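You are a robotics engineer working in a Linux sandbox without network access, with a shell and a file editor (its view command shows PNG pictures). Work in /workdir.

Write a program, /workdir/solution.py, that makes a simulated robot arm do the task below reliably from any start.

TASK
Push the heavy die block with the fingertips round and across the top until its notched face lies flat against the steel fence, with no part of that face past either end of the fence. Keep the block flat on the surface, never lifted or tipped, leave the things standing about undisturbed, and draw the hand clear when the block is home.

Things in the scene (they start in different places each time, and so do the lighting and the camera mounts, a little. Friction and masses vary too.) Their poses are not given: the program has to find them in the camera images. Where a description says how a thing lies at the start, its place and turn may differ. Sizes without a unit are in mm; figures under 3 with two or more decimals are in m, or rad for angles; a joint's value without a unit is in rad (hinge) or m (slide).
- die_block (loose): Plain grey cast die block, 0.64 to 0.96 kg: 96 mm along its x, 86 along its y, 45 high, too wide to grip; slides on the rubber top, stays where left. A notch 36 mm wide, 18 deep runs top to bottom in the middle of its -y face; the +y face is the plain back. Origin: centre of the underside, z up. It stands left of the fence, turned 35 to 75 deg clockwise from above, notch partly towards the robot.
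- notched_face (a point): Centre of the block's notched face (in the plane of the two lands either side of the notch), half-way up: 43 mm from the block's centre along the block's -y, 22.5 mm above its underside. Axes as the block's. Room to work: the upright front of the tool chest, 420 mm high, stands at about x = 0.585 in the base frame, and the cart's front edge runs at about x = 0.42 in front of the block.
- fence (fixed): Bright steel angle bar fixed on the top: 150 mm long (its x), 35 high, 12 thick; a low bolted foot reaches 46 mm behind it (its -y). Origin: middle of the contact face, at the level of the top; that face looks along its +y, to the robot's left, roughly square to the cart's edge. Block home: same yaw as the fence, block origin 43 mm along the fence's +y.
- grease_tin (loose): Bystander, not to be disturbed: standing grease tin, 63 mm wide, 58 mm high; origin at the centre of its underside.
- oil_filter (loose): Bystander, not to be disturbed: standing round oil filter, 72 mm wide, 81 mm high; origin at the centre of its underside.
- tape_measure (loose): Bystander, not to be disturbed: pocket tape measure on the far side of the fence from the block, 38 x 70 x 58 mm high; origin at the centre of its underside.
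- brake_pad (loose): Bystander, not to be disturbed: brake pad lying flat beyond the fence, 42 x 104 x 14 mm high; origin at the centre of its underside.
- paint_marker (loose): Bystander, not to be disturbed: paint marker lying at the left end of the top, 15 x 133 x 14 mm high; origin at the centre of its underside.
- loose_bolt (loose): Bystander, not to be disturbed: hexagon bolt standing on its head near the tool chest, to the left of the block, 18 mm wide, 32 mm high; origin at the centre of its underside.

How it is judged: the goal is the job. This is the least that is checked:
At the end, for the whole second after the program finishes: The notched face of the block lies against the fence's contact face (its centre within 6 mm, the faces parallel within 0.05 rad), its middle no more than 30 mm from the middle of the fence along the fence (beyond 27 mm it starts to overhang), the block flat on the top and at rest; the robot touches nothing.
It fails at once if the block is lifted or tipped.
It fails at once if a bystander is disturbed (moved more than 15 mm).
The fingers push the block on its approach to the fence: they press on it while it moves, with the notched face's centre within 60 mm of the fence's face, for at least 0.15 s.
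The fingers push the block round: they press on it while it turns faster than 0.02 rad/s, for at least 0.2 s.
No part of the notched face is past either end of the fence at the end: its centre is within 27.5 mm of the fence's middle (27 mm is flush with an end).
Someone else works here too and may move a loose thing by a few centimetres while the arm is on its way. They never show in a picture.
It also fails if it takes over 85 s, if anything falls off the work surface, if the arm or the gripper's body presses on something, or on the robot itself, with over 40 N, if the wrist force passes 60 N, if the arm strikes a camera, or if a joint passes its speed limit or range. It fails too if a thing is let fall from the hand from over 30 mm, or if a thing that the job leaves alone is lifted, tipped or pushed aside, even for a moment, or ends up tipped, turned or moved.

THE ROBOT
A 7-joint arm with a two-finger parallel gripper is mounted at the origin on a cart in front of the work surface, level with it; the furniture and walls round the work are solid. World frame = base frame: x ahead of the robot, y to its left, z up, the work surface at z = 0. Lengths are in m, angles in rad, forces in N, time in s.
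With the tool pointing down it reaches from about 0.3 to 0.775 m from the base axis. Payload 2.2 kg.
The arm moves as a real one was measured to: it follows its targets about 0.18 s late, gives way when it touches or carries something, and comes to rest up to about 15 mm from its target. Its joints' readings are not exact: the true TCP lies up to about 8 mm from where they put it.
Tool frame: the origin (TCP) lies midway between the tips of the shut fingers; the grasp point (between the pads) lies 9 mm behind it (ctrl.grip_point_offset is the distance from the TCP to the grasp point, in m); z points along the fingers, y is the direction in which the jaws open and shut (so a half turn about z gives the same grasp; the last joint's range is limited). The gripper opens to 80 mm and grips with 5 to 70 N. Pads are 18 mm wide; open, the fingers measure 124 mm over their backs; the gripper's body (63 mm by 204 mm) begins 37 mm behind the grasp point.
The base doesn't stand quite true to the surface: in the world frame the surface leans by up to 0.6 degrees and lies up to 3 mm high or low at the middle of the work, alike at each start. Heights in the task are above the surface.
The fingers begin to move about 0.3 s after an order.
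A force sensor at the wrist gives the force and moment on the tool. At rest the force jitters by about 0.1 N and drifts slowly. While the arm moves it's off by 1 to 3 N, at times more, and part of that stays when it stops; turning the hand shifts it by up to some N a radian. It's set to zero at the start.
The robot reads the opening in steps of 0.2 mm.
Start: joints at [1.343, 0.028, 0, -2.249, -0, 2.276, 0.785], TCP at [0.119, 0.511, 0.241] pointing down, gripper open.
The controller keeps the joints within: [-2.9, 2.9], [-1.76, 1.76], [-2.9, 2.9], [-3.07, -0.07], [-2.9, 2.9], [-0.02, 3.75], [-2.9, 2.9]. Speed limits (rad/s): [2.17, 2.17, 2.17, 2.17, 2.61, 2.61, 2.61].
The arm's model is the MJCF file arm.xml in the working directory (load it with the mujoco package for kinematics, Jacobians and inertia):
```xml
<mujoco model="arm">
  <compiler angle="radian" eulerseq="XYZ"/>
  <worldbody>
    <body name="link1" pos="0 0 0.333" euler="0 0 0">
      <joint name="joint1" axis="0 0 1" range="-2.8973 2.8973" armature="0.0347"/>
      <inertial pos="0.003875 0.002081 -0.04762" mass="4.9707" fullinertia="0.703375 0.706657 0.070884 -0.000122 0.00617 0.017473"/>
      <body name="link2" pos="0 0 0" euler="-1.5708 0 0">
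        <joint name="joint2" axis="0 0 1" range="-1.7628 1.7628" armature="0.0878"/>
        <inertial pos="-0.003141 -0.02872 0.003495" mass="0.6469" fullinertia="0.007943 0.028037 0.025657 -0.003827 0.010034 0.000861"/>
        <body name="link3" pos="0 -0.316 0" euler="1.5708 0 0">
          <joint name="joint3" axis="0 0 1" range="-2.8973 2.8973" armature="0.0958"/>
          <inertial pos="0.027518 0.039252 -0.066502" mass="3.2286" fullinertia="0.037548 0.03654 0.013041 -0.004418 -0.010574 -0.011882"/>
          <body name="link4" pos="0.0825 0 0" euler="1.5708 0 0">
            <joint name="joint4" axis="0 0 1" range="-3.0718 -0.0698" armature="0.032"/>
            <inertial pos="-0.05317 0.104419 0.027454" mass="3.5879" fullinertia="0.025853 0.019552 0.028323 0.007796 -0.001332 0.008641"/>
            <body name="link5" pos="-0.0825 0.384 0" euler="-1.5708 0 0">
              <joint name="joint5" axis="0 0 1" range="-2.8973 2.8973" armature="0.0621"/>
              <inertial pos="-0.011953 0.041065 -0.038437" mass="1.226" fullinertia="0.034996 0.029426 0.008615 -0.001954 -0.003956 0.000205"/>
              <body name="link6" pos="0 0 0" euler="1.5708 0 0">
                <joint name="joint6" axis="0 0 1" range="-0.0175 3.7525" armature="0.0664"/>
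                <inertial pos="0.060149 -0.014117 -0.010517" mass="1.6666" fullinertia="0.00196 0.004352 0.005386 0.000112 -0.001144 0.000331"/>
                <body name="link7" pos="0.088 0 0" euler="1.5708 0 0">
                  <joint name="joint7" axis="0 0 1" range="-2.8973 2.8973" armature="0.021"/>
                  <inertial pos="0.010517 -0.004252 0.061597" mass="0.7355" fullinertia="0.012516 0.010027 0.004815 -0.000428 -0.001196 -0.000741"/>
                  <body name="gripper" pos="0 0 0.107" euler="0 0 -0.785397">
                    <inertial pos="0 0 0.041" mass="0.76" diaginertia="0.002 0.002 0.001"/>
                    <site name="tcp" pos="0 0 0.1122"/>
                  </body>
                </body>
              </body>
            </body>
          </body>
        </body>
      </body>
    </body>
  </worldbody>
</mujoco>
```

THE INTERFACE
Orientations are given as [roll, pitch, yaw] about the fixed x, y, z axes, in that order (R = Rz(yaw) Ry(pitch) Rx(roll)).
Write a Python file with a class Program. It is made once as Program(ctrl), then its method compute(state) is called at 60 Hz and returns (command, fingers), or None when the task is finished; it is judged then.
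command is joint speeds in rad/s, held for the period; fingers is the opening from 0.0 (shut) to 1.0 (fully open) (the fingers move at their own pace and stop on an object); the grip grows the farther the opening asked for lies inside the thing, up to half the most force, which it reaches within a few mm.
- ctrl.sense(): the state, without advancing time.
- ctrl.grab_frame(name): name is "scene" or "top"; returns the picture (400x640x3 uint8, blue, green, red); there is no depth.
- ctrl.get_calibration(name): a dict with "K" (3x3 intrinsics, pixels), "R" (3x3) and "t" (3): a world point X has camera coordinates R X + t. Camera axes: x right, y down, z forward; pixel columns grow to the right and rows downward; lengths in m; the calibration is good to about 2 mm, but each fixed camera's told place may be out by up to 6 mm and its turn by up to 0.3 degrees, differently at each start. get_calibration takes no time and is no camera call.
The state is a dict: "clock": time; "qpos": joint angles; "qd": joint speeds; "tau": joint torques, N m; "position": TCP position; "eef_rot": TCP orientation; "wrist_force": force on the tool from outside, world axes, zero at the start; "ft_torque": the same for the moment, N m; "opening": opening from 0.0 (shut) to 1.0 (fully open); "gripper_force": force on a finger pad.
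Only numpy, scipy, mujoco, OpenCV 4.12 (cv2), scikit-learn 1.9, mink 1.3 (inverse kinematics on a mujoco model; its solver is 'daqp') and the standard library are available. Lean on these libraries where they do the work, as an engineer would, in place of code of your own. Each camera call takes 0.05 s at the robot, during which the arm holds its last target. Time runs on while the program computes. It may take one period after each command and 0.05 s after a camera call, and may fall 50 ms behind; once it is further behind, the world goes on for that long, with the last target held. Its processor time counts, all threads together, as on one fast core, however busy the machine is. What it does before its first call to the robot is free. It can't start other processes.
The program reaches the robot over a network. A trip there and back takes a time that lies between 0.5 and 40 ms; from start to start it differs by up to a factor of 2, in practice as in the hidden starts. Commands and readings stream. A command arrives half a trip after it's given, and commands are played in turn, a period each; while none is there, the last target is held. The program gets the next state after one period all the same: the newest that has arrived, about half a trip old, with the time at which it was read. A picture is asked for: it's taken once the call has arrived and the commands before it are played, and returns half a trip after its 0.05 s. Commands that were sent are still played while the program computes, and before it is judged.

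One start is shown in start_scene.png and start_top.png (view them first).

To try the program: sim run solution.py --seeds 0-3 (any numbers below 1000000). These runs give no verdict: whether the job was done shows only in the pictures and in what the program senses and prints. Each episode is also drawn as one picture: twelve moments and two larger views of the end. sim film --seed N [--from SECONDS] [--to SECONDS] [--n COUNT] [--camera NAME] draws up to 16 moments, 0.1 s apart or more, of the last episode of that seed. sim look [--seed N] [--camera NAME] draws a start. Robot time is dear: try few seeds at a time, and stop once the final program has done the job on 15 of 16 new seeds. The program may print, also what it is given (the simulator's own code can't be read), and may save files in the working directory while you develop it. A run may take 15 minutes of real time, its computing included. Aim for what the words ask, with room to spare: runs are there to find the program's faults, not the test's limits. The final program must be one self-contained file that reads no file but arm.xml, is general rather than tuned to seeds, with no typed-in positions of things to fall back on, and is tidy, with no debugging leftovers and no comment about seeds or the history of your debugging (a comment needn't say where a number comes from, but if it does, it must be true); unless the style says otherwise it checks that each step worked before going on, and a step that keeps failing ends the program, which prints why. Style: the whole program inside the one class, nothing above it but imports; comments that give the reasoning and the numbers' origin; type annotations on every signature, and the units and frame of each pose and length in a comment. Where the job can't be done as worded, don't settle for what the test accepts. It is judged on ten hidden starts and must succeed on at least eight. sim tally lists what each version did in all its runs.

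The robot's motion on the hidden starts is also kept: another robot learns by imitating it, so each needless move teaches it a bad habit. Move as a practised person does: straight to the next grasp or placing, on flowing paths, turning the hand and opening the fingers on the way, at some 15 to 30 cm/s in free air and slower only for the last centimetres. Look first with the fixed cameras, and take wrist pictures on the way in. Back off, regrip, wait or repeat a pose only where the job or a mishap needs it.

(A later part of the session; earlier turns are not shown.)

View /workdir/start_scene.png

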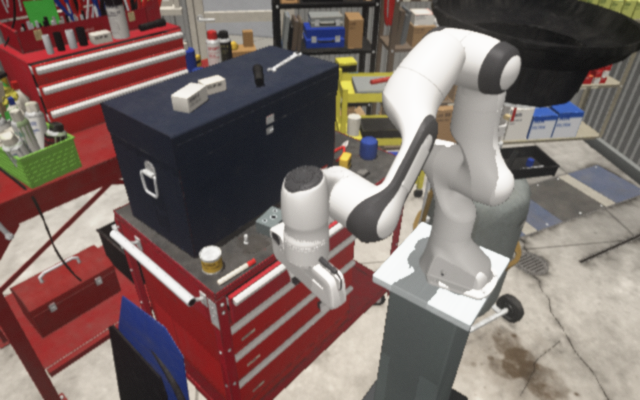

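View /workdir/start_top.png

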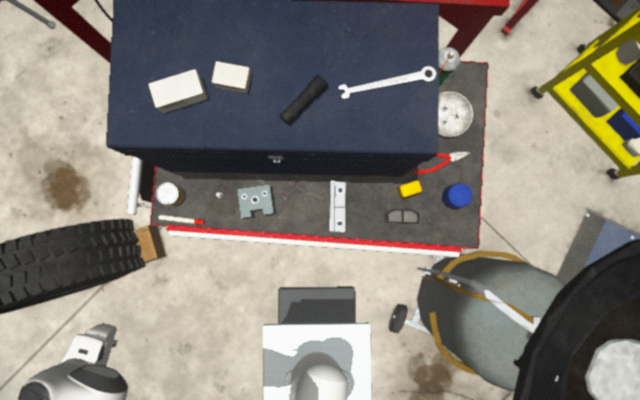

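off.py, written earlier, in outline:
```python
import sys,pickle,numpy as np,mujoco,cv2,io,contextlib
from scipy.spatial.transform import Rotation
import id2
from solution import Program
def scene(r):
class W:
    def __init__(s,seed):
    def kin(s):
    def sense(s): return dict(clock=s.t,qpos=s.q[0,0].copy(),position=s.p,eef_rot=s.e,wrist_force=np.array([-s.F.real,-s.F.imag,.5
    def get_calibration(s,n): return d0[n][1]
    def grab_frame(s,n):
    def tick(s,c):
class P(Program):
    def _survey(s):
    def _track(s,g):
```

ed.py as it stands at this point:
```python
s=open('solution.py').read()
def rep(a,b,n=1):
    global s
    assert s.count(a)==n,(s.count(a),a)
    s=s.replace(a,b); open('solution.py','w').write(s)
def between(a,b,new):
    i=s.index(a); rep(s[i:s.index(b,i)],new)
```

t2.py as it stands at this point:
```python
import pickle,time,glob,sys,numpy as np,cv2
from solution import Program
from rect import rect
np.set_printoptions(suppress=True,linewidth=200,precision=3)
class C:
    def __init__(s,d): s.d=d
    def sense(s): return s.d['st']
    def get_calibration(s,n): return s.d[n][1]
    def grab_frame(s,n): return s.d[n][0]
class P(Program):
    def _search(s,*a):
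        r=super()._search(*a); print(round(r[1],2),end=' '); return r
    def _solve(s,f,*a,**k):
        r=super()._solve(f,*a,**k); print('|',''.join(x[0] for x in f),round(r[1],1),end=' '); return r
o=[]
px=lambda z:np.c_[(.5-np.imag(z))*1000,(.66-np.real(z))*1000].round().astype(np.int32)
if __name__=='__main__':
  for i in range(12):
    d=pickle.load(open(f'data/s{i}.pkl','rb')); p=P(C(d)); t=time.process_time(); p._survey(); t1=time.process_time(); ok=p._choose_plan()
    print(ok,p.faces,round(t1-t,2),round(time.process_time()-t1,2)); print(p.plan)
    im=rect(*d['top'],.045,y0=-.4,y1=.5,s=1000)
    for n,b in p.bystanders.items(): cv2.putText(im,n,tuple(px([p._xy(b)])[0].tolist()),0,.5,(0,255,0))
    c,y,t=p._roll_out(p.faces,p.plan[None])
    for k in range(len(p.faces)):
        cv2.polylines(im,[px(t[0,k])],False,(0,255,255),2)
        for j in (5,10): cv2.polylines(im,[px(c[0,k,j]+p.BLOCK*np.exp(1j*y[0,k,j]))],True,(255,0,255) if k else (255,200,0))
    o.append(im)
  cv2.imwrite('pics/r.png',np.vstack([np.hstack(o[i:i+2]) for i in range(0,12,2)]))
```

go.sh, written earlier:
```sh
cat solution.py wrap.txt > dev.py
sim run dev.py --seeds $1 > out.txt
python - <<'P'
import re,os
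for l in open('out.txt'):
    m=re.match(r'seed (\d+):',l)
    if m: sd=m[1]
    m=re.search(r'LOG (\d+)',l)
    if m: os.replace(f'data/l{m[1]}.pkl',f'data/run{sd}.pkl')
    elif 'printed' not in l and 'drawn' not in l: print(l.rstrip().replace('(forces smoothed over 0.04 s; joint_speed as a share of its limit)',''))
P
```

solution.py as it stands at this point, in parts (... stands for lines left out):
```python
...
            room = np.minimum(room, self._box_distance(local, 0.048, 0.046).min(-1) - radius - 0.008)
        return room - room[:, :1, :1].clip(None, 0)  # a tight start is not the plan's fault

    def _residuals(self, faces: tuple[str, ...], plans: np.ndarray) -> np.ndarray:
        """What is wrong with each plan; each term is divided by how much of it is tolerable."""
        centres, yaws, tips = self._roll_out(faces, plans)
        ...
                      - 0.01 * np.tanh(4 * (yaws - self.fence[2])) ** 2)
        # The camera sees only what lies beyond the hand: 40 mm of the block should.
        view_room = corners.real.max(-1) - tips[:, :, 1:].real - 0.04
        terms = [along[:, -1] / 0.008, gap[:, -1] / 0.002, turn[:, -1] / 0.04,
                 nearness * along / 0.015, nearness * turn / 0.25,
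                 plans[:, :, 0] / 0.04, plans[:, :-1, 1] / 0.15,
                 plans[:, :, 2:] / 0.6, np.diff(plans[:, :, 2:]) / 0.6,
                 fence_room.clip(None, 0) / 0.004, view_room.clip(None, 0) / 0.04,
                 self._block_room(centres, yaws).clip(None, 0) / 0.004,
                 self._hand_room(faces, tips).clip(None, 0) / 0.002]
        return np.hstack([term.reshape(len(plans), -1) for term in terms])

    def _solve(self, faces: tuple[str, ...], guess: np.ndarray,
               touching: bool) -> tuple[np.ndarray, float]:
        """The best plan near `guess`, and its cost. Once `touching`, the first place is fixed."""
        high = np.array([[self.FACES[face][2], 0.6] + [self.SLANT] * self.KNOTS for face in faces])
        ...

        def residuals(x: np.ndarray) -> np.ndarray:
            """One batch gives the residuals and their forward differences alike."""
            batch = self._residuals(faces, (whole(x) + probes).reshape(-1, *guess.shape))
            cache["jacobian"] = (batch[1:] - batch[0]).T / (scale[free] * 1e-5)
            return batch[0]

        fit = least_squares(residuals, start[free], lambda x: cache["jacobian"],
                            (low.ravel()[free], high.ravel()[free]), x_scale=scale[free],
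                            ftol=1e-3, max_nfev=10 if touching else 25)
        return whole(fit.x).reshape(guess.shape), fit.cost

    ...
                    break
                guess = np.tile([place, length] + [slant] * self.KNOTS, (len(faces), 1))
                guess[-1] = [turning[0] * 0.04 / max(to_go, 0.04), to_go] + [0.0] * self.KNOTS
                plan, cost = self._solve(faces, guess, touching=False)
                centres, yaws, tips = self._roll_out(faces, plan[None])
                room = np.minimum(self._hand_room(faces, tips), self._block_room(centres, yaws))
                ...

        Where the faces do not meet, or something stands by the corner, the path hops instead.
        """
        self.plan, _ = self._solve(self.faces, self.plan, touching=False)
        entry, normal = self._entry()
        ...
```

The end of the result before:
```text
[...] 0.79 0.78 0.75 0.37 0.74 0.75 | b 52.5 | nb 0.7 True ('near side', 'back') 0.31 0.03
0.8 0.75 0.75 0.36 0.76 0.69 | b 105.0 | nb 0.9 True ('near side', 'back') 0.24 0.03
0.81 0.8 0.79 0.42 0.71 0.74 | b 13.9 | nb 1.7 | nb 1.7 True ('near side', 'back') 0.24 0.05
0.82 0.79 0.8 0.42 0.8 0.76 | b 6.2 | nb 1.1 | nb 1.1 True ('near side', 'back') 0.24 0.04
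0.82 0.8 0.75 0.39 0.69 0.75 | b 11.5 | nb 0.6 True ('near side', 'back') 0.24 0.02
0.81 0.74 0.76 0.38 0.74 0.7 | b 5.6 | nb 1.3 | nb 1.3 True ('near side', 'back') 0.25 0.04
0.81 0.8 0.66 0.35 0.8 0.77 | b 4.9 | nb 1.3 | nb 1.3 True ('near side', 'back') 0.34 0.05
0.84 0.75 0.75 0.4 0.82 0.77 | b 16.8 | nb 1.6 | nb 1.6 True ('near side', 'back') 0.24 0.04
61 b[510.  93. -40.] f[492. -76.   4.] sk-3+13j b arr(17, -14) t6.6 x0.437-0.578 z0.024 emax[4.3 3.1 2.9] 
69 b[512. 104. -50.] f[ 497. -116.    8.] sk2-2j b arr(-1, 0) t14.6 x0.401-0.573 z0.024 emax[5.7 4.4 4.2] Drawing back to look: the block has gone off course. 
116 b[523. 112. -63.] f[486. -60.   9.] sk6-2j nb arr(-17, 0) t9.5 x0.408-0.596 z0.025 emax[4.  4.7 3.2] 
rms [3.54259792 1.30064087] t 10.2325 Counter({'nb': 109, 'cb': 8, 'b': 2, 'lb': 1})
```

```bash
cd /workdir; cat > t4.py <<'E'
from off import *
import time,collections
def one(i):
    w=W(i); r=w.r; p=P(w); p.fence=w.f
    while 1:
        p.block=np.array([r.uniform(.49,.53),r.uniform(.17,.25),r.uniform(-1.68,-.7)])
        p.bystanders={'can':np.array([r.uniform(.5,.55),r.uniform(.365,.42),0]),'bolt':np.array([r.uniform(.51,.57),r.uniform(.26,.35),0]),'marker':np.array([.46,.38,1.57])}
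        if abs(complex(*(p.block-p.bystanders['bolt'])[:2]))>.088: break
    t=time.process_time(); ok=p._choose_plan(); t=time.process_time()-t
    return ''.join(x[0] for x in p.faces), t, (p._residuals(p.faces,p.plan[None])**2).sum()/2 if ok else np.nan, p.block,p.bystanders
from multiprocessing import Pool
R=Pool(4).map(one,range(120)); print(collections.Counter(r[0] for r in R),np.percentile([r[1] for r in R],[50,90,100]),np.nanpercentile([r[2] for r in R],[50,75,90]))
for r in R:
    if not r[0]: print(r[3].round(3),r[4]['can'].round(3),r[4]['bolt'].round(3))
E
export OMP_NUM_THREADS=1 OPENBLAS_NUM_THREADS=1; python t4.py; python - <<'E'
from ed import *
rep("def _residuals(self, faces: tuple[str, ...], plans: np.ndarray) -> np.ndarray:","def _residuals(self, faces: tuple[str, ...], plans: np.ndarray,\n                   firmness: float = 1.0) -> np.ndarray:")
between("                 plans[:, :, 2:] / 0.6,","        return np.hstack([term",'''                 plans[:, :, 2:] / 0.6, np.diff(plans[:, :, 2:]) / 0.6]
        terms += [firmness * room.clip(None, 0) for room in (
            fence_room / 0.004, view_room / 0.04, self._block_room(centres, yaws) / 0.004,
            self._hand_room(faces, tips) / 0.002)]
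''')
rep("gap[:, -1] / 0.002, turn[:, -1] / 0.04,","firmness * gap[:, -1] / 0.002, turn[:, -1] / 0.04,")
rep("touching: bool) ->","touching: bool = False, firmness: float = 1.0) ->")
rep(".reshape(-1, *guess.shape))",".reshape(-1, *guess.shape), firmness)")
rep("                plan, cost = self._solve(faces, guess, touching=False)","                # With soft limits first, the solver slides along them instead of stalling.\n                plan, cost = self._solve(faces, self._solve(faces, guess, firmness=0.15)[0])")
rep(", touching=False)",")")
rep("max_nfev=10 if touching else 25","max_nfev=10 if touching else 15")
E
python t4.py; python t2.py | head -1
```

```text
Counter({'nb': 71, 'cb': 43, '': 3, 'b': 2, 'lnb': 1}) [0.082 0.392 0.594] [1.21  2.647 5.746]
[ 0.529  0.237 -0.862] [0.532 0.392 0.   ] [0.554 0.339 0.   ]
[ 0.513  0.225 -0.743] [0.517 0.37  0.   ] [0.51  0.324 0.   ]
[ 0.527  0.243 -1.433] [0.506 0.377 0.   ] [0.537 0.34  0.   ]
Counter({'nb': 71, 'cb': 36, 'fnb': 6, '': 3, 'b': 2, 'lnb': 1, 'bnb': 1}) [0.131 0.643 0.751] [1.251 2.809 8.424]
[ 0.53   0.238 -1.025] [0.523 0.401 0.   ] [0.562 0.345 0.   ]
[ 0.525  0.223 -0.85 ] [0.543 0.368 0.   ] [0.557 0.345 0.   ]
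[ 0.527  0.243 -1.433] [0.506 0.377 0.   ] [0.537 0.34  0.   ]
0.81 0.81 0.78 0.38 0.72 0.75 | b 24.8 | b 902.1 | nb 4.9 | nb 177.0 | nb 3.6 | nb 49.4 | cb 7.4 | cb 46.8 | cb 2.0 | cb 9.4 | lb 24.8 | lb 901.7 | lb 19.9 | lb 620.0 | fb 8.4 | fb 134.6 | fb 8.4 | fb 134.5 | lnb 5.4 | lnb 224.8 | lnb 10.7 | lnb 235.0 | bnb 24.7 | bnb 1024.7 | bnb 5.4 | bnb 159.7 | fnb 5.1 | fnb 71.7 | fnb 3.0 | fnb 47.3 True ('crowded side', 'back') 0.28 0.72
```

```bash
cd /workdir; python - <<'E'
from ed import *
rep("plans: np.ndarray,\n                   firmness: float = 1.0)","plans: np.ndarray)")
rep("[firmness * room","[room"); rep("firmness * gap","gap"); rep(", firmness: float = 1.0) ->",") ->"); rep(", firmness)",")")
rep("                # With soft limits first, the solver slides along them instead of stalling.\n                plan, cost = self._solve(faces, self._solve(faces, guess, firmness=0.15)[0])","                plan, cost = self._solve(faces, guess)")
rep("else 15)","else 30)")
E
bash go.sh 0-3; python an.py 0 1 2 3
```

View /workdir/pics/r.png

```text
seed 0: ran (14.49 s, 0.78 s of it while the program computed)
  peaks : {'wrist_N': 12.58, 'joint_speed': 0.28}
    Block is +16.6 mm along the fence, -1.3 mm off it and turned -0.014 rad.
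    Done: the block is home.
seed 1: ran (15.16 s, 0.39 s of it while the program computed)
  peaks : {'wrist_N': 13.72, 'joint_speed': 0.46}
    Stopped: the block is no longer to be seen.
seed 2: ran (16.51 s, 0.76 s of it while the program computed)
  peaks : {'wrist_N': 3.12, 'joint_speed': 0.37}; upsets: ['die_block was moved 19 mm at 2.3 s']
    The block was moved: planning again.
    Drawing back to look: the block has gone off course.
    Block is +32.5 mm along the fence, +11.9 mm off it and turned +0.076 rad.
    Stopped: no pushes found that bring the block home clear of everything.
seed 3: ran (15.07 s, 0.6 s of it while the program computed)
  peaks : {'wrist_N': 2.86, 'joint_speed': 0.4}; upsets: ['die_block was moved 25 mm at 1.7 s']
    The block was moved: planning again.
    Drawing back to look: the block has gone off course.
    Block is +40.5 mm along the fence, +14.6 mm off it and turned +0.100 rad.
    Stopped: no pushes found that bring the block home clear of everything.
4 run
seed 0 fence [505.1 -39.1  -1.7]
 0.05 reach cb b[519.1 229.9 -60.1] d[-0.9 -1.0 -0.5] 122/122* sk[0.0 0.0] tcp[118.5 511.0 239.4] e[-0.1  0.1  0.0] F[-0.0 -0.0  0.0] pl[[ 12  64 -11 -10 -28 -29]]
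 2.51 reach cb b[519.3 229.9 -60.3] d[ 0.2  0.0 -0.2] 111/119 sk[0.0 0.0] tcp[424.0 341.9 147.9] e[ 0.8 -1.3 -1.1] F[ 1.8 -2.6  1.0] pl[[ 12  64 -11 -10 -28 -29]]
 3.02 reach cb b[519.2 229.2 -59.7] d[-0.2 -0.8  0.6] 49/51 sk[0.0 0.0] tcp[490.0 307.9  92.4] e[-0.4  1.6  0.2] F[ 2.7 -3.6  2.8] pl[[ 12  64 -11 -10 -28 -29]]
 3.45 push  cb b[519.5 229.6 -60.3] d[ 0.4  0.4 -0.6] 67/67 sk[0.0 0.0] tcp[491.7 306.2  35.0] e[0.9 0.8 2.7] F[ 2.5 -2.0  1.4] pl[[ 12  63 -11 -11 -28 -29]]
 3.75 push  cb b[519.7 229.7 -60.1] d[0.1 0.1 0.2] 64/64 sk[0.0 0.0] tcp[495.3 297.9  29.0] e[0.2 0.1 2.5] F[ 2.8 -2.0  1.2] pl[[ 11  64 -11 -11 -28 -29]]
 4.05 push  cb b[520.8 228.3 -60.1] d[ 1.1 -1.4 -0.0] 62/62 sk[0.0 0.0] tcp[497.4 295.0  28.7] e[-2.1  4.8  2.0] F[0.8 1.1 3.3] pl[[ 12  62 -11 -11 -29 -30]]
 4.36 push  cb b[527.9 217.2 -59.5] d[ 4.8 -4.3  0.4] 62/62 sk[ 2.1 -3.6] tcp[504.6 282.7  28.8] e[0.9 0.4 0.4] F[1.2 0.0 2.0] pl[[ 12  55 -20 -22 -34 -33]]
 4.66 push  cb b[532.7 206.8 -56.8] d[ 2.4  1.5 -1.0] 54/54 sk[ 0.9 -4.8] tcp[505.8 269.8  28.7] e[ 0.5 -0.6  0.1] F[2.6 0.4 1.6] pl[[ 10  45 -29 -31 -34 -34]]
 4.96 push  cb b[534.4 191.4 -49.3] d[-0.3 -1.1 -1.5] 63/63 sk[ 1.4 -4.7] tcp[501.5 252.2  28.7] e[-1.1 -1.0  0.3] F[2.6 0.3 2.1] pl[[ 14  31 -33 -33 -34 -34]]
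 5.26 push  cb b[535.7 179.7 -41.3] d[-1.1  0.4  0.2] 62/62 sk[ 1.6 -4.6] tcp[496.9 236.9  28.6] e[-1.5  0.6  0.7] F[2.3 0.1 2.5] pl[[ 15  21 -33 -34 -34 -34]]
 5.57 push  cb b[538.7 167.1 -34.3] d[-1.3 -0.1 -1.0] 62/62 sk[ 1.8 -4.4] tcp[495.5 220.1  28.6] e[-0.7  0.9  0.8] F[1.6 0.2 2.9] pl[[ 16  10 -34 -34 -34 -34]]
 5.87 reach b  b[544.1 154.0 -26.9] d[ 0.1 -1.9  0.2] 63/63 sk[ 2.3 -4.1] tcp[495.7 207.0  28.7] e[-0.3  0.5  0.5] F[2.0 0.2 2.7] pl[[-12 152  26  14  -1   1]]
 7.68 push  b  b[543.7 151.2 -24.5] d[-0.4 -2.8  2.4] 39/39 sk[ 2.3 -4.1] tcp[574.3 229.5  32.2] e[0.5 0.6 0.9] F[ 2.6 -4.0  0.9] pl[[-10 149  23  12  -3  -1]]
 7.98 push  b  b[544.3 151.0 -24.7] d[ 0.7 -0.2 -0.2] 39/39 sk[ 2.3 -4.1] tcp[573.4 223.2  25.9] e[ 3.0  1.4 -0.8] F[ 3.3 -4.3  1.9] pl[[ -9 149  20   9  -4  -2]]
 8.29 push  b  b[544.1 150.7 -24.3] d[-0.3 -0.3  0.3] 40/40 sk[ 2.3 -4.1] tcp[567.2 216.8  25.9] e[ 0.6  3.2 -1.1] F[ 4.9 -2.2  1.3] pl[[-12 148  27  17  -1  -1]]
 8.59 push  b  b[543.0 149.2 -25.3] d[-1.0  0.4 -0.5] 31/37 sk[ 2.9 -3.3] tcp[562.2 208.2  29.6] e[-1.6  2.5  2.6] F[ 3.8 -1.5  1.0] pl[[-13 147  28  19   0  -1]]
 8.89 push  b  b[541.7 139.7 -30.8] d[-1.2  4.6 -2.2] 21/23 sk[ 4.7 -1.5] tcp[562.4 193.5  29.3] e[-1.5  0.2  2.3] F[ 2.9 -1.4  2.2] pl[[-12 137  19  11   0   1]]
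 9.19 push  b  b[540.8 122.2 -33.1] d[ 2.9 -1.8 -2.3] 20/20 sk[ 5.1 -0.7] tcp[563.6 176.0  29.4] e[-0.0 -0.1  1.6] F[ 4.0 -2.0  2.3] pl[[-12 120  13   7  -1   1]]
 9.49 push  b  b[537.4 105.4 -31.0] d[ 2.2 -2.0 -0.3] 22/24 sk[ 5.1 -0.4] tcp[558.3 160.6  29.4] e[0.3 0.9 1.1] F[ 4.0 -1.3  2.3] pl[[-13 102  16   9  -1  -1]]
 9.80 push  b  b[532.9  83.7 -20.3] d[-2.0  3.2 -0.1] 33/41* sk[ 4.5 -1.3] tcp[550.4 143.9  29.3] e[-0.2  0.7  0.6] F[ 4.1 -1.3  2.5] pl[[-10  79  17  10  -4  -7]]
10.10 push  b  b[530.3  68.4 -16.5] d[-1.0  1.1  4.0] 38/42 sk[ 4.2 -2.0] tcp[545.9 128.1  29.3] e[-0.4  1.2  0.1] F[ 3.8 -0.9  2.7] pl[[-9 63  1 -2 -3 -2]]
10.40 push  b  b[528.9  50.4 -13.4] d[ 2.5 -2.2 -2.0] 36/36 sk[ 3.9 -2.6] tcp[542.1 110.4  29.4] e[0.5 0.1 0.1] F[ 3.8 -1.1  2.3] pl[[-8 45 -3 -5 -4 -2]]
10.70 push  b  b[526.0  34.9  -6.6] d[ 0.9 -0.3  1.1] 38/38 sk[ 3.8 -3.1] tcp[534.1  95.0  29.3] e[ 0.2  0.3 -0.1] F[ 4.4 -1.7  2.7] pl[[-4 29 -3 -4 -3 -2]]
11.01 push  b  b[524.1  21.0   1.5] d[0.5 2.0 4.8] 42/42 sk[ 3.4 -3.1] tcp[527.0  79.4  29.3] e[-0.3  1.4 -0.5] F[ 3.5 -1.4  2.0] pl[[ 3 15  4  6  6  5]]
11.31 seat  b  b[525.3   7.4   0.8] d[-1.5 -2.4  4.3] 42/42 sk[ 3.2 -3.5] tcp[525.7  70.0  29.4] e[-0.3  5.3 -0.2] F[3.8 1.9 2.3] pl[[ 6  5 31 34 28 19]]
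13.12       b  b[523.6   4.9  -2.4] d[-1.7 -2.5 -3.2] 77/95 sk[ 3.2 -3.5] tcp[463.8  95.0 129.0] e[-1.5 -5.0 -1.0] F[ 3.4 -4.3  1.8] pl[[ 6  5 31 34 28 19]]
seed 1 fence [492.6 -72.9  10.3]
 0.05 reach nb b[509.4 230.4 -70.7] d[-0.6 -1.7 -0.8] 116/122* sk[0.0 0.0] tcp[118.5 511.0 239.4] e[-0.1  0.1  0.0] F[-0.0 -0.0  0.1] pl[[-17  26  -7 -10 -11  -9]]
 2.03 reach nb b[509.5 230.4 -70.9] d[ 0.1  0.0 -0.2] 118/122 sk[0.0 0.0] tcp[401.6 338.3 148.6] e[ 1.7 -2.4 -1.7] F[-3.8 -0.2 -0.9] pl[[-17  26  -7 -10 -11  -9]]
 2.53 reach nb b[509.4 230.7 -71.0] d[-0.1  0.3 -0.2] 81/86 sk[0.0 0.0] tcp[464.7 300.0  89.2] e[-1.3 -0.5 -4.5] F[-4.3  0.5 -0.4] pl[[-17  26  -7 -10 -11  -9]]
 2.98 push  nb b[509.4 230.6 -71.1] d[-0.0 -0.1 -0.1] 80/84 sk[0.0 0.0] tcp[467.4 301.0  34.9] e[1.0 1.5 3.4] F[-5.0  0.9 -1.7] pl[[-16  26  -8 -10 -11  -9]]
 3.27 push  nb b[509.4 230.8 -71.1] d[ 0.0  0.2 -0.0] 72/75 sk[0.0 0.0] tcp[471.5 293.4  29.7] e[2.3 2.0 3.0] F[-4.0  0.7 -1.0] pl[[-15  27  -8 -11 -12 -10]]
 3.58 push  nb b[509.2 230.7 -71.2] d[-0.5  1.2 -1.3] 67/72 sk[0.0 0.0] tcp[471.1 283.6  26.8] e[-0.9  0.5  0.1] F[-4.3  0.6 -1.0] pl[[-18  26  -6  -9 -10  -8]]
 3.88 push  nb b[509.6 228.9 -69.1] d[-0.7  2.7 -2.5] 69/72 sk[-1.1  3.0] tcp[469.9 275.9  26.5] e[-2.6  2.1 -0.3] F[-5.1  2.5 -1.4] pl[[-20  25  -3  -5  -8  -7]]
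 4.17 push  nb b[513.0 220.7 -59.0] d[-0.3  1.2  0.2] 87/90 sk[-2.4  3.6] tcp[468.3 259.5  26.6] e[-1.9 -0.7  0.2] F[-5.0  2.0 -1.1] pl[[-20  18  -3  -5  -7  -6]]
 4.47 push  nb b[517.6 211.9 -47.4] d[-0.9  0.1  1.6] 90/94 sk[-2.9  3.5] tcp[468.6 242.3  26.6] e[-0.9 -0.6  0.5] F[-5.4  1.8 -0.9] pl[[-18   9  -3  -4  -5  -4]]
 4.78 reach b  b[522.4 205.2 -38.2] d[-1.2 -0.2  1.4] 89/94 sk[-3.0  3.5] tcp[470.6 229.8  26.6] e[-0.9  0.9  0.4] F[-5.6  1.8 -0.7] pl[[ -5 246 -11  -8  -5  -9]]
 6.72 push  b  b[523.3 204.3 -35.0] d[ 1.0 -1.0  3.2] 28/28 sk[-3.0  3.5] tcp[571.7 267.6  32.4] e[0.6 0.3 0.1] F[-4.9 -0.4 -1.4] pl[[ -2 245 -19  -9  -6 -12]]
 7.02 push  b  b[525.1 204.3 -36.8] d[ 1.8  0.0 -1.8] 19/20 sk[-3.0  3.5] tcp[569.1 260.8  23.6] e[ 3.2  0.4 -2.6] F[-3.9  0.1 -1.1] pl[[ -4 245 -12  -9  -5 -10]]
 7.32 push  b  b[522.6 199.4 -34.7] d[-2.2 -4.5  1.9] 14/18 sk[-6.0  0.9] tcp[561.4 254.8  26.2] e[0.6 1.5 0.5] F[-3.0  1.7 -0.8] pl[[ -6 237   2  -3  -5  -5]]
 7.62 push  b  b[515.4 187.2 -31.9] d[-0.1  2.5 -0.8] 8/10 sk[-6.0  0.9] tcp[551.4 244.0  27.1] e[-1.6  0.8  1.9] F[-3.1  2.2 -1.1] pl[[ -7 222   5  -1  -5  -4]]
 7.92 push  b  b[508.1 172.0 -29.2] d[-1.4  2.7 -0.3] 10/13 sk[-6.0  0.9] tcp[541.5 229.7  27.2] e[-1.4  0.6  1.8] F[-3.3  1.8 -0.5] pl[[ -8 204   7   0  -4  -2]]
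 8.22 push  b  b[500.4 159.7 -28.2] d[-1.6  2.8 -1.4] 13/16 sk[-5.9  0.9] tcp[533.6 214.9  27.0] e[-0.5  1.0  1.3] F[-2.9  2.9 -1.0] pl[[ -6 193  -9  -7  -4  -6]]
 8.53 push  b  b[492.3 146.8 -21.2] d[-2.6  2.1  1.2] 8/12 sk[-5.9  0.9] tcp[523.9 199.7  27.0] e[0.6 0.0 1.1] F[-2.7  2.1 -0.6] pl[[ -2 183 -32  -4  -4 -13]]
 8.82 push  b  b[485.2 131.7 -18.5] d[-4.1  1.3  2.0] 30/32* sk[-6.1  0.7] tcp[510.4 190.1  26.9] e[0.7 0.2 0.8] F[-2.4  1.1 -0.1] pl[[ -8 161  -4  -5  -3  -2]]
 9.12 push  b  b[477.7 121.3  -9.7] d[-3.0  2.6  3.3] 32/38 sk[-6.1  0.4] tcp[497.3 180.1  26.7] e[0.4 1.4 0.5] F[-3.3  2.4  0.3] pl[[ -7 150  -6  -4  -3  -4]]
 9.43 push  b  b[474.1 105.1  -0.3] d[-0.4 -1.0  3.1] 31/33 sk[-6.2 -0.2] tcp[488.2 164.6  26.5] e[0.0 1.0 0.1] F[-3.6  2.6 -0.3] pl[[ -4 134  -3  -2  -4  -7]]
 9.72 push  b  b[471.6  89.5   6.5] d[-2.1  0.9  3.5] 34/34 sk[-6.3 -0.5] tcp[483.3 147.8  26.7] e[0.8 0.6 0.0] F[-2.9  2.5 -0.5] pl[[  3 119  -1  -3  -8 -11]]
10.03 push  b  b[472.5  74.0   9.6] d[-0.3  1.2  4.1] 35/36 sk[-6.7 -0.6] tcp[482.0 131.2  26.5] e[ 0.2  1.3 -0.4] F[-4.2  2.7  0.3] pl[[  5 103   0  -3  -8 -10]]
10.33 push  b  b[475.2  58.0  12.1] d[0.5 1.6 5.1] 37/37 sk[-7.5 -0.3] tcp[483.7 113.3  26.6] e[-1.1  1.2 -0.6] F[-4.4  2.4 -0.2] pl[[ 7 87 -1 -4 -8 -9]]
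10.63 push  b  b[479.8  42.6  11.9] d[2.0 1.1 2.7] 37/37 sk[-8.4  0.0] tcp[487.5  96.6  26.7] e[-1.3  1.0 -0.8] F[-4.5  2.6 -0.4] pl[[ 5 70 -3 -4 -5 -4]]
10.93 push  b  b[483.0  27.3  11.4] d[1.0 1.7 0.6] 37/39 sk[-8.9  0.7] tcp[490.6  79.6  26.8] e[-1.9  1.0 -0.6] F[-4.6  2.8  0.1] pl[[ 3 54 -3 -3 -3 -2]]
11.23 push  b  b[485.1  11.7  10.7] d[-0.4  2.3 -0.2] 33/38 sk[-9.1  1.7] tcp[493.4  61.6  27.1] e[-1.9  0.3 -0.6] F[-4.7  2.5 -0.6] pl[[ 2 39 -2 -3 -3 -2]]
11.53 push  b  b[491.4  -8.3  18.6] d[-1.2 -0.2 -0.4] 35/41* sk[-10.2   1.8] tcp[496.4  44.4  27.7] e[-1.5  0.4  0.5] F[-4.5  1.7 -1.1] pl[[10 18  6  7  7  6]]
11.83 seat  b  b[498.0 -24.6  12.7] d[-0.5 -3.1  4.0] 34/40 sk[-10.6   1.7] tcp[504.0  32.8  27.8] e[1.1 3.1 1.3] F[-5.5  3.3  1.4] pl[[11  6 34 34 29 19]]
13.77       b  b[498.0 -24.6  12.7] d[-0.0 -2.4 -1.1] 72/99* sk[-10.6   1.7] tcp[437.6  56.0 130.7] e[-0.4 -4.3  0.7] F[-3.6  0.1 -1.2] pl[[11  6 34 34 29 19]]
seed 2 fence [ 506.5 -182.2   -9.5]
 0.05 reach nb b[503.0 164.6 -93.1] d[ 0.5 -0.7 -2.5] 120/122* sk[0.0 0.0] tcp[118.5 511.0 239.4] e[-0.1  0.1  0.0] F[-0.0  0.0 -0.1] pl[[-29  83  -8 -12 -15 -13]]
 2.27 reach nb b[502.9 164.7 -93.1] d[-0.1  0.1  0.0] 114/114 sk[0.0 0.0] tcp[420.3 291.4 146.9] e[ 0.4 -2.0 -1.4] F[-0.5 -1.4 -0.4] pl[[-29  83  -8 -12 -15 -13]]
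 2.79 reach nb b[520.0 155.7 -92.1] d[-0.4  1.1  0.9] 87/89* sk[0.0 0.0] tcp[482.8 247.4  88.1] e[-1.3  0.3 -3.2] F[-1.2 -1.1 -0.7] pl[[-29  66 -14 -20 -24 -21]]
 3.97 push  nb b[519.8 155.8 -92.4] d[-0.2  0.0 -0.2] 77/77 sk[0.0 0.0] tcp[498.4 236.2  37.5] e[-0.8 -0.6  5.4] F[-1.0 -0.0 -1.1] pl[[-30  66 -14 -20 -23 -20]]
 4.27 push  nb b[519.7 155.9 -92.6] d[-0.1  0.1 -0.2] 72/72 sk[0.0 0.0] tcp[499.3 229.5  28.2] e[0.5 1.3 2.0] F[-0.9 -0.4  0.0] pl[[-29  67 -14 -20 -24 -21]]
 4.57 push  nb b[519.6 154.5 -91.9] d[-0.1 -1.4  0.7] 71/71 sk[-0.1 -4.6] tcp[498.3 224.6  27.6] e[-0.2  5.2  1.6] F[-1.5  2.5  1.0] pl[[-29  67 -14 -20 -24 -21]]
 4.88 push  nb b[521.9 145.9 -83.0] d[ 3.7 -0.8 -3.5] 63/63 sk[-0.1 -4.6] tcp[491.5 207.7  27.6] e[-1.3 -0.5  0.9] F[-0.7  0.7 -0.2] pl[[-24  57 -16 -23 -26 -22]]
 5.17 push  nb b[521.4 137.6 -72.1] d[ 0.0 -1.8  1.2] 71/71 sk[-0.1 -4.6] tcp[483.5 196.1  27.5] e[-0.3 -0.5  1.2] F[-0.9  0.8 -0.0] pl[[-19  50 -18 -24 -27 -23]]
 5.47 push  nb b[520.4 133.3 -65.9] d[-1.2  0.3 -0.1] 77/78 sk[ 0.1 -4.8] tcp[478.1 187.7  27.4] e[0.3 1.6 1.4] F[-1.3  1.3  0.5] pl[[-18  46 -17 -24 -26 -22]]
 5.78 push  nb b[520.8 126.1 -56.7] d[-0.9  0.1 -0.8] 92/92 sk[ 0.3 -4.7] tcp[473.1 173.2  27.3] e[0.3 0.4 1.0] F[-1.6  1.2  1.2] pl[[-18  39 -18 -23 -25 -21]]
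 6.08 push  nb b[522.7 116.5 -44.1] d[-1.1 -1.4  1.1] 94/94 sk[ 1.3 -4.7] tcp[469.4 155.4  27.3] e[0.1 0.2 0.5] F[-2.3  1.5  0.8] pl[[-14  30 -18 -23 -24 -20]]
 6.38 push  nb b[525.5 109.1 -33.4] d[-1.6 -0.1  0.3] 95/95 sk[ 1.8 -4.6] tcp[469.3 139.2  27.3] e[-0.1  0.9  0.3] F[-2.6  1.4  0.6] pl[[-12  19 -15 -19 -20 -16]]
 6.68 push  nb b[529.5 101.9 -22.0] d[-3.0  0.1  0.7] 90/90 sk[ 1.6 -4.7] tcp[472.3 122.0  27.5] e[-0.3  0.8 -0.0] F[-2.8  1.1  0.6] pl[[-10  11  -8 -10 -10  -8]]
 6.98 push  nb b[533.9  96.3 -12.0] d[-3.7 -1.3  3.2] 89/89 sk[ 1.6 -4.7] tcp[475.9 108.3  27.0] e[-2.4 -0.1 -0.7] F[-3.3  0.5  1.8] pl[[-7  8 -2 -2 -2 -2]]
 7.29 reach b  b[543.3  93.4  -5.9] d[-1.9 -0.8  2.0] 90/90 sk[ 1.4 -4.9] tcp[482.7 101.9  27.5] e[-3.0  0.0 -0.6] F[-4.1 -0.5 -0.4] pl[[  2 232   1   1   1   3]]
 8.76 push  b  b[545.6  92.6  -5.4] d[ 2.3 -0.7  0.4] 61/61 sk[ 1.4 -4.9] tcp[551.1 167.7  25.9] e[-0.1  0.7 -1.1] F[-0.3 -0.2 -0.5] pl[[ -4 234   4   5   3  12]]
 9.06 push  b  b[545.5  92.5  -5.5] d[-0.0 -0.2 -0.1] 48/48 sk[ 1.4 -4.9] tcp[555.9 158.2  24.9] e[ 1.7  0.5 -2.4] F[-1.6 -0.5  0.1] pl[[  1 232  -2  -3   0   4]]
 9.36 push  b  b[545.4  91.6  -4.8] d[-0.1 -0.8  0.7] 46/46 sk[ 1.4 -4.9] tcp[555.5 152.0  26.1] e[ 2.2  3.0 -1.3] F[-0.6  1.8 -0.1] pl[[  3 231   0   0   1   2]]
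 9.67 push  b  b[544.4  85.3  -1.2] d[-0.1  2.3  4.4] 46/46 sk[ 1.8 -3.5] tcp[551.1 141.5  28.1] e[-1.5  2.1  1.0] F[-1.1  2.0 -0.6] pl[[  5 224  -2  -3   0   3]]
 9.97 push  b  b[542.8  71.8  -2.0] d[-0.3  1.1  1.1] 46/46 sk[ 2.0 -2.7] tcp[551.0 126.9  28.1] e[-1.5  0.5  1.2] F[-1.7  1.7  0.3] pl[[  5 211   2   2   1   0]]
10.27 push  b  b[544.2  54.1  -3.1] d[ 2.1 -1.0  3.2] 43/43 sk[ 1.7 -2.3] tcp[552.8 109.3  28.2] e[-0.7  0.4  1.2] F[-1.8  1.7  0.1] pl[[  4 194  -3  -3  -1   2]]
10.57 push  b  b[545.2  37.5  -2.9] d[ 3.0 -0.3  1.6] 45/45 sk[ 1.2 -2.0] tcp[554.2  92.8  28.3] e[-0.1  1.2  1.1] F[-1.6  2.2 -0.2] pl[[  4 177  -3  -4  -1   3]]
10.88 push  b  b[545.4  18.9  -1.8] d[ 2.4 -0.3  2.5] 45/45 sk[ 0.8 -1.8] tcp[553.5  74.2  28.4] e[0.3 0.7 0.9] F[-1.8  2.1  0.3] pl[[  4 159  -2  -4  -1   5]]
11.18 push  b  b[543.7   1.7  -1.9] d[-0.3 -0.7  1.5] 45/45 sk[ 0.6 -1.8] tcp[552.5  57.7  28.5] e[-0.0  1.1  0.5] F[-1.4  2.4  0.2] pl[[  5 142  -2  -4  -1   4]]
11.47 push  b  b[543.2 -15.5  -2.2] d[ 1.0 -0.2  1.6] 45/45 sk[ 0.3 -1.7] tcp[552.3  40.4  28.6] e[-0.0  1.3  0.0] F[-1.5  2.0  0.5] pl[[  4 125  -2  -3   0   5]]
11.78 push  b  b[542.9 -33.3  -2.3] d[ 1.4 -0.5  1.5] 45/45 sk[-0.1 -1.7] tcp[552.3  22.7  28.7] e[0.0 1.1 0.1] F[-1.2  2.3  0.7] pl[[  4 107  -2  -3   1   5]]
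12.08 push  b  b[542.1 -51.3  -1.6] d[ 1.0 -0.2  2.2] 45/45 sk[-0.4 -1.7] tcp[551.6   4.7  28.9] e[-0.2  1.1 -0.1] F[-1.2  2.4 -0.1] pl[[ 5 89  0 -1  2  5]]
12.38 push  b  b[541.7 -68.5  -1.8] d[ 0.5 -0.9  2.3] 45/45 sk[-0.8 -1.7] tcp[551.3 -12.2  29.0] e[-0.4  1.2 -0.0] F[-1.7  2.3  0.6] pl[[ 4 72  0  0  3  6]]
12.68 push  b  b[541.3 -84.3  -1.7] d[0.4 1.0 2.6] 45/45 sk[-1.1 -1.5] tcp[551.0 -29.3  29.2] e[-1.4  1.5 -0.2] F[-1.6  2.1  1.1] pl[[ 4 56  3  3  5  6]]
12.98 push  b  b[ 541.8 -101.0   -3.1] d[0.8 0.7 2.1] 44/44 sk[-1.3 -1.1] tcp[551.9 -47.3  29.8] e[-1.7  1.0  0.2] F[-1.5  1.3 -1.4] pl[[ 3 40  4  5  7  8]]
13.29 withd b  b[ 543.1 -121.0   -3.0] d[ 1.4 -2.4  3.3] 40/40 sk[-2.1 -1.2] tcp[555.8 -65.2  30.2] e[0.2 1.1 1.6] F[-1.9  2.9  1.3] pl[[ 4 20  3  4  7 10]]
14.93       b  b[ 544.6 -130.1   -5.1] d[ 1.5 -9.1 -2.1] 117/122 sk[-2.1 -1.2] tcp[480.9 -23.7 129.6] e[-2.1 -0.1 -0.4] F[-1.7 -0.7 -0.4] pl[[ 4 20  3  4  7 10]]
seed 3 fence [ 498.7 -118.6    2.0]
 0.05 reach nb b[507.1 204.9 -43.1] d[-0.4  1.0  1.1] 122/122* sk[0.0 0.0] tcp[118.5 511.0 239.4] e[-0.1  0.1  0.0] F[ 0.0 -0.1  0.1] pl[[-11  19  -3  -3  -4  -3]]
 2.03 reach nb b[495.0 226.6 -43.2] d[-2.2 -0.8 -0.1] 118/121* sk[0.0 0.0] tcp[387.0 298.3 148.5] e[ 1.7 -0.9 -0.6] F[-0.5 -0.6  0.6] pl[[ 0 49  4  1 -6 -8]]
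 3.30 push  nb b[495.0 226.5 -43.1] d[ 0.1 -0.0  0.1] 96/96 sk[0.0 0.0] tcp[440.5 283.8  33.8] e[-0.2  2.6  1.8] F[-0.1 -0.9 -1.0] pl[[ 2 47 -2 -5 -7 -7]]
 3.60 push  nb b[494.9 226.6 -43.2] d[-0.1  0.1 -0.1] 90/90 sk[0.0 0.0] tcp[447.4 276.6  27.9] e[0.5 1.2 1.2] F[-0.3 -1.0  0.1] pl[[ 1 47 -1 -4 -7 -7]]
 3.90 push  nb b[497.9 224.6 -43.0] d[ 3.0 -2.0  0.2] 87/87 sk[ 3.5 -3.3] tcp[451.8 272.7  27.7] e[-1.5  3.2  0.2] F[-1.9  0.5  0.6] pl[[ 1 45 -1 -4 -8 -8]]
 4.21 push  nb b[508.0 215.8 -39.1] d[-1.5  2.6  1.4] 84/84 sk[ 2.5 -3.9] tcp[461.7 259.3  27.8] e[-0.3 -0.2 -0.6] F[-1.2  0.5  0.5] pl[[  0  35   2  -2  -9 -11]]
 4.51 push  nb b[520.8 206.5 -33.0] d[-0.1  1.3  3.9] 83/83 sk[ 1.5 -4.8] tcp[472.5 246.3  28.0] e[-0.6 -0.5 -0.7] F[-2.2  0.2  0.5] pl[[  1  21  -9 -14 -19 -18]]
 4.81 push  nb b[532.2 199.7 -27.8] d[ 2.1  2.0 -1.1] 84/84 sk[ 0.5 -5.5] tcp[482.1 234.1  28.2] e[-0.6  0.6 -0.6] F[-1.6  0.5 -0.2] pl[[ -1  10 -24 -30 -30 -23]]
 5.12 reach b  b[541.6 192.9 -18.9] d[ 2.7  0.9 -0.1] 86/86 sk[ 0.5 -5.5] tcp[488.6 221.1  28.4] e[1.2 0.4 0.0] F[-0.3 -0.3 -0.4] pl[[ -3 270  -2  -3  -5 -11]]
 7.03 push  b  b[542.8 191.1 -16.0] d[ 1.1 -1.8  2.9] 42/42 sk[ 0.5 -5.5] tcp[573.0 269.4  32.0] e[ 0.1  0.6 -0.1] F[-0.5 -1.6 -1.2] pl[[ -1 269  -7  -4  -6 -13]]
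 7.33 push  b  b[542.7 191.1 -16.0] d[-0.1  0.0  0.0] 27/27 sk[ 0.5 -5.5] tcp[573.5 262.0  24.8] e[ 3.2  1.3 -1.7] F[-0.3 -1.2  0.1] pl[[  1 273 -15  -8  -9 -17]]
 7.63 push  b  b[541.1 187.3 -14.5] d[-1.6 -3.8  1.5] 32/32 sk[ -2.3 -10.1] tcp[568.3 255.1  26.7] e[0.4 2.9 0.2] F[ 1.0  1.2 -0.3] pl[[ -1 265  -4  -5  -6 -12]]
 7.94 push  b  b[537.0 175.1 -11.6] d[0.4 2.9 0.3] 28/28 sk[ -2.3 -10.2] tcp[561.7 240.2  28.4] e[-1.6  0.4  2.1] F[0.3 1.1 0.2] pl[[  0 252  -5  -5  -6 -13]]
 8.24 push  b  b[532.7 159.1  -9.2] d[-0.2  0.5  2.4] 29/42* sk[ -2.3 -10.2] tcp[556.0 223.9  28.3] e[-1.1 -0.2  1.7] F[0.3 1.1 0.1] pl[[  1 236  -6  -5  -7 -13]]
 8.54 push  b  b[530.1 142.8  -5.7] d[ 1.1 -0.7  1.5] 36/40 sk[ -2.4 -10.3] tcp[551.0 208.6  28.2] e[-0.2  1.0  1.2] F[0.6 1.0 0.2] pl[[  2 219  -4  -5  -8 -13]]
 8.85 push  b  b[527.3 125.2  -2.0] d[0.2 0.1 3.4] 32/32 sk[ -2.8 -10.4] tcp[546.7 190.8  28.1] e[0.0 0.7 0.8] F[0.1 1.3 0.3] pl[[  6 201  -4  -6  -9 -14]]
 9.15 push  b  b[527.2 107.4  -0.7] d[ 2.0 -1.5  2.8] 33/33 sk[ -3.4 -10.7] tcp[544.7 174.2  28.1] e[0.1 0.8 0.5] F[0.2 1.1 0.6] pl[[  5 182 -13 -12 -10 -10]]
 9.45 push  b  b[525.7  90.8   2.1] d[ 2.0 -0.0  0.4] 34/34 sk[ -3.8 -10.7] tcp[541.9 157.1  28.1] e[0.2 0.9 0.2] F[-0.2  0.8  0.8] pl[[  8 165 -12 -12 -11 -10]]
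 9.75 push  b  b[524.3  75.0   6.0] d[1.6 1.1 3.2] 38/38 sk[ -4.4 -10.4] tcp[537.4 140.3  28.2] e[ 0.2  1.0 -0.2] F[0.5 1.2 0.6] pl[[ 10 148 -11 -13 -10  -8]]
10.06 push  b  b[523.5  57.7   9.5] d[1.1 0.5 4.5] 39/39 sk[ -5.2 -10.1] tcp[534.8 122.6  28.2] e[ 0.0  1.2 -0.3] F[ 0.0  1.6 -0.0] pl[[ 12 131  -8 -12 -10  -7]]
10.36 push  b  b[523.2  40.5   9.1] d[ 0.0 -0.8  2.9] 39/39 sk[-5.6 -9.8] tcp[535.3 105.7  28.3] e[ 0.0  1.1 -0.2] F[-0.5  0.9  0.3] pl[[ 12 113  -8 -12 -10  -7]]
10.66 push  b  b[524.8  24.0   8.5] d[ 2.2 -0.1  2.6] 38/38 sk[-6.4 -9.6] tcp[537.7  88.7  28.5] e[ 0.1  1.4 -0.0] F[-0.3  1.3  0.0] pl[[ 11  96  -8 -11  -9  -6]]
10.97 push  b  b[526.7   5.6   8.6] d[ 2.6 -0.1  3.0] 38/38 sk[-7.3 -9.5] tcp[539.6  70.1  28.6] e[0.2 0.7 0.1] F[-0.1  1.3  0.4] pl[[10 77 -8 -9 -7 -4]]
11.27 push  b  b[527.9 -11.5   8.9] d[ 1.5 -1.0  2.8] 40/40 sk[-7.9 -9.4] tcp[540.3  53.6  28.7] e[-0.2  1.2  0.1] F[-0.4  1.4  0.2] pl[[10 60 -4 -6 -5 -3]]
11.57 push  b  b[528.9 -28.5   8.8] d[ 0.3 -0.2  3.5] 40/40 sk[-8.4 -9.3] tcp[541.6  36.2  28.9] e[-0.9  1.1  0.1] F[-0.6  1.8  1.0] pl[[ 9 43 -3 -4 -3 -1]]
11.87 withd b  b[530.5 -45.8   8.5] d[ 0.6 -0.5  3.6] 40/40 sk[-9.1 -9.3] tcp[543.8  18.7  29.5] e[-1.9  0.8  0.3] F[ 0.3  1.2 -1.1] pl[[ 9 25  1  1  1  2]]
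13.47       b  b[532.5 -57.2   7.7] d[  1.9 -11.4  -0.8] 111/111 sk[-9.1 -9.3] tcp[468.9  59.4 129.7] e[-1.6 -0.1 -0.3] F[ 0.1 -1.3 -0.4] pl[[ 9 25  1  1  1  2]]
```

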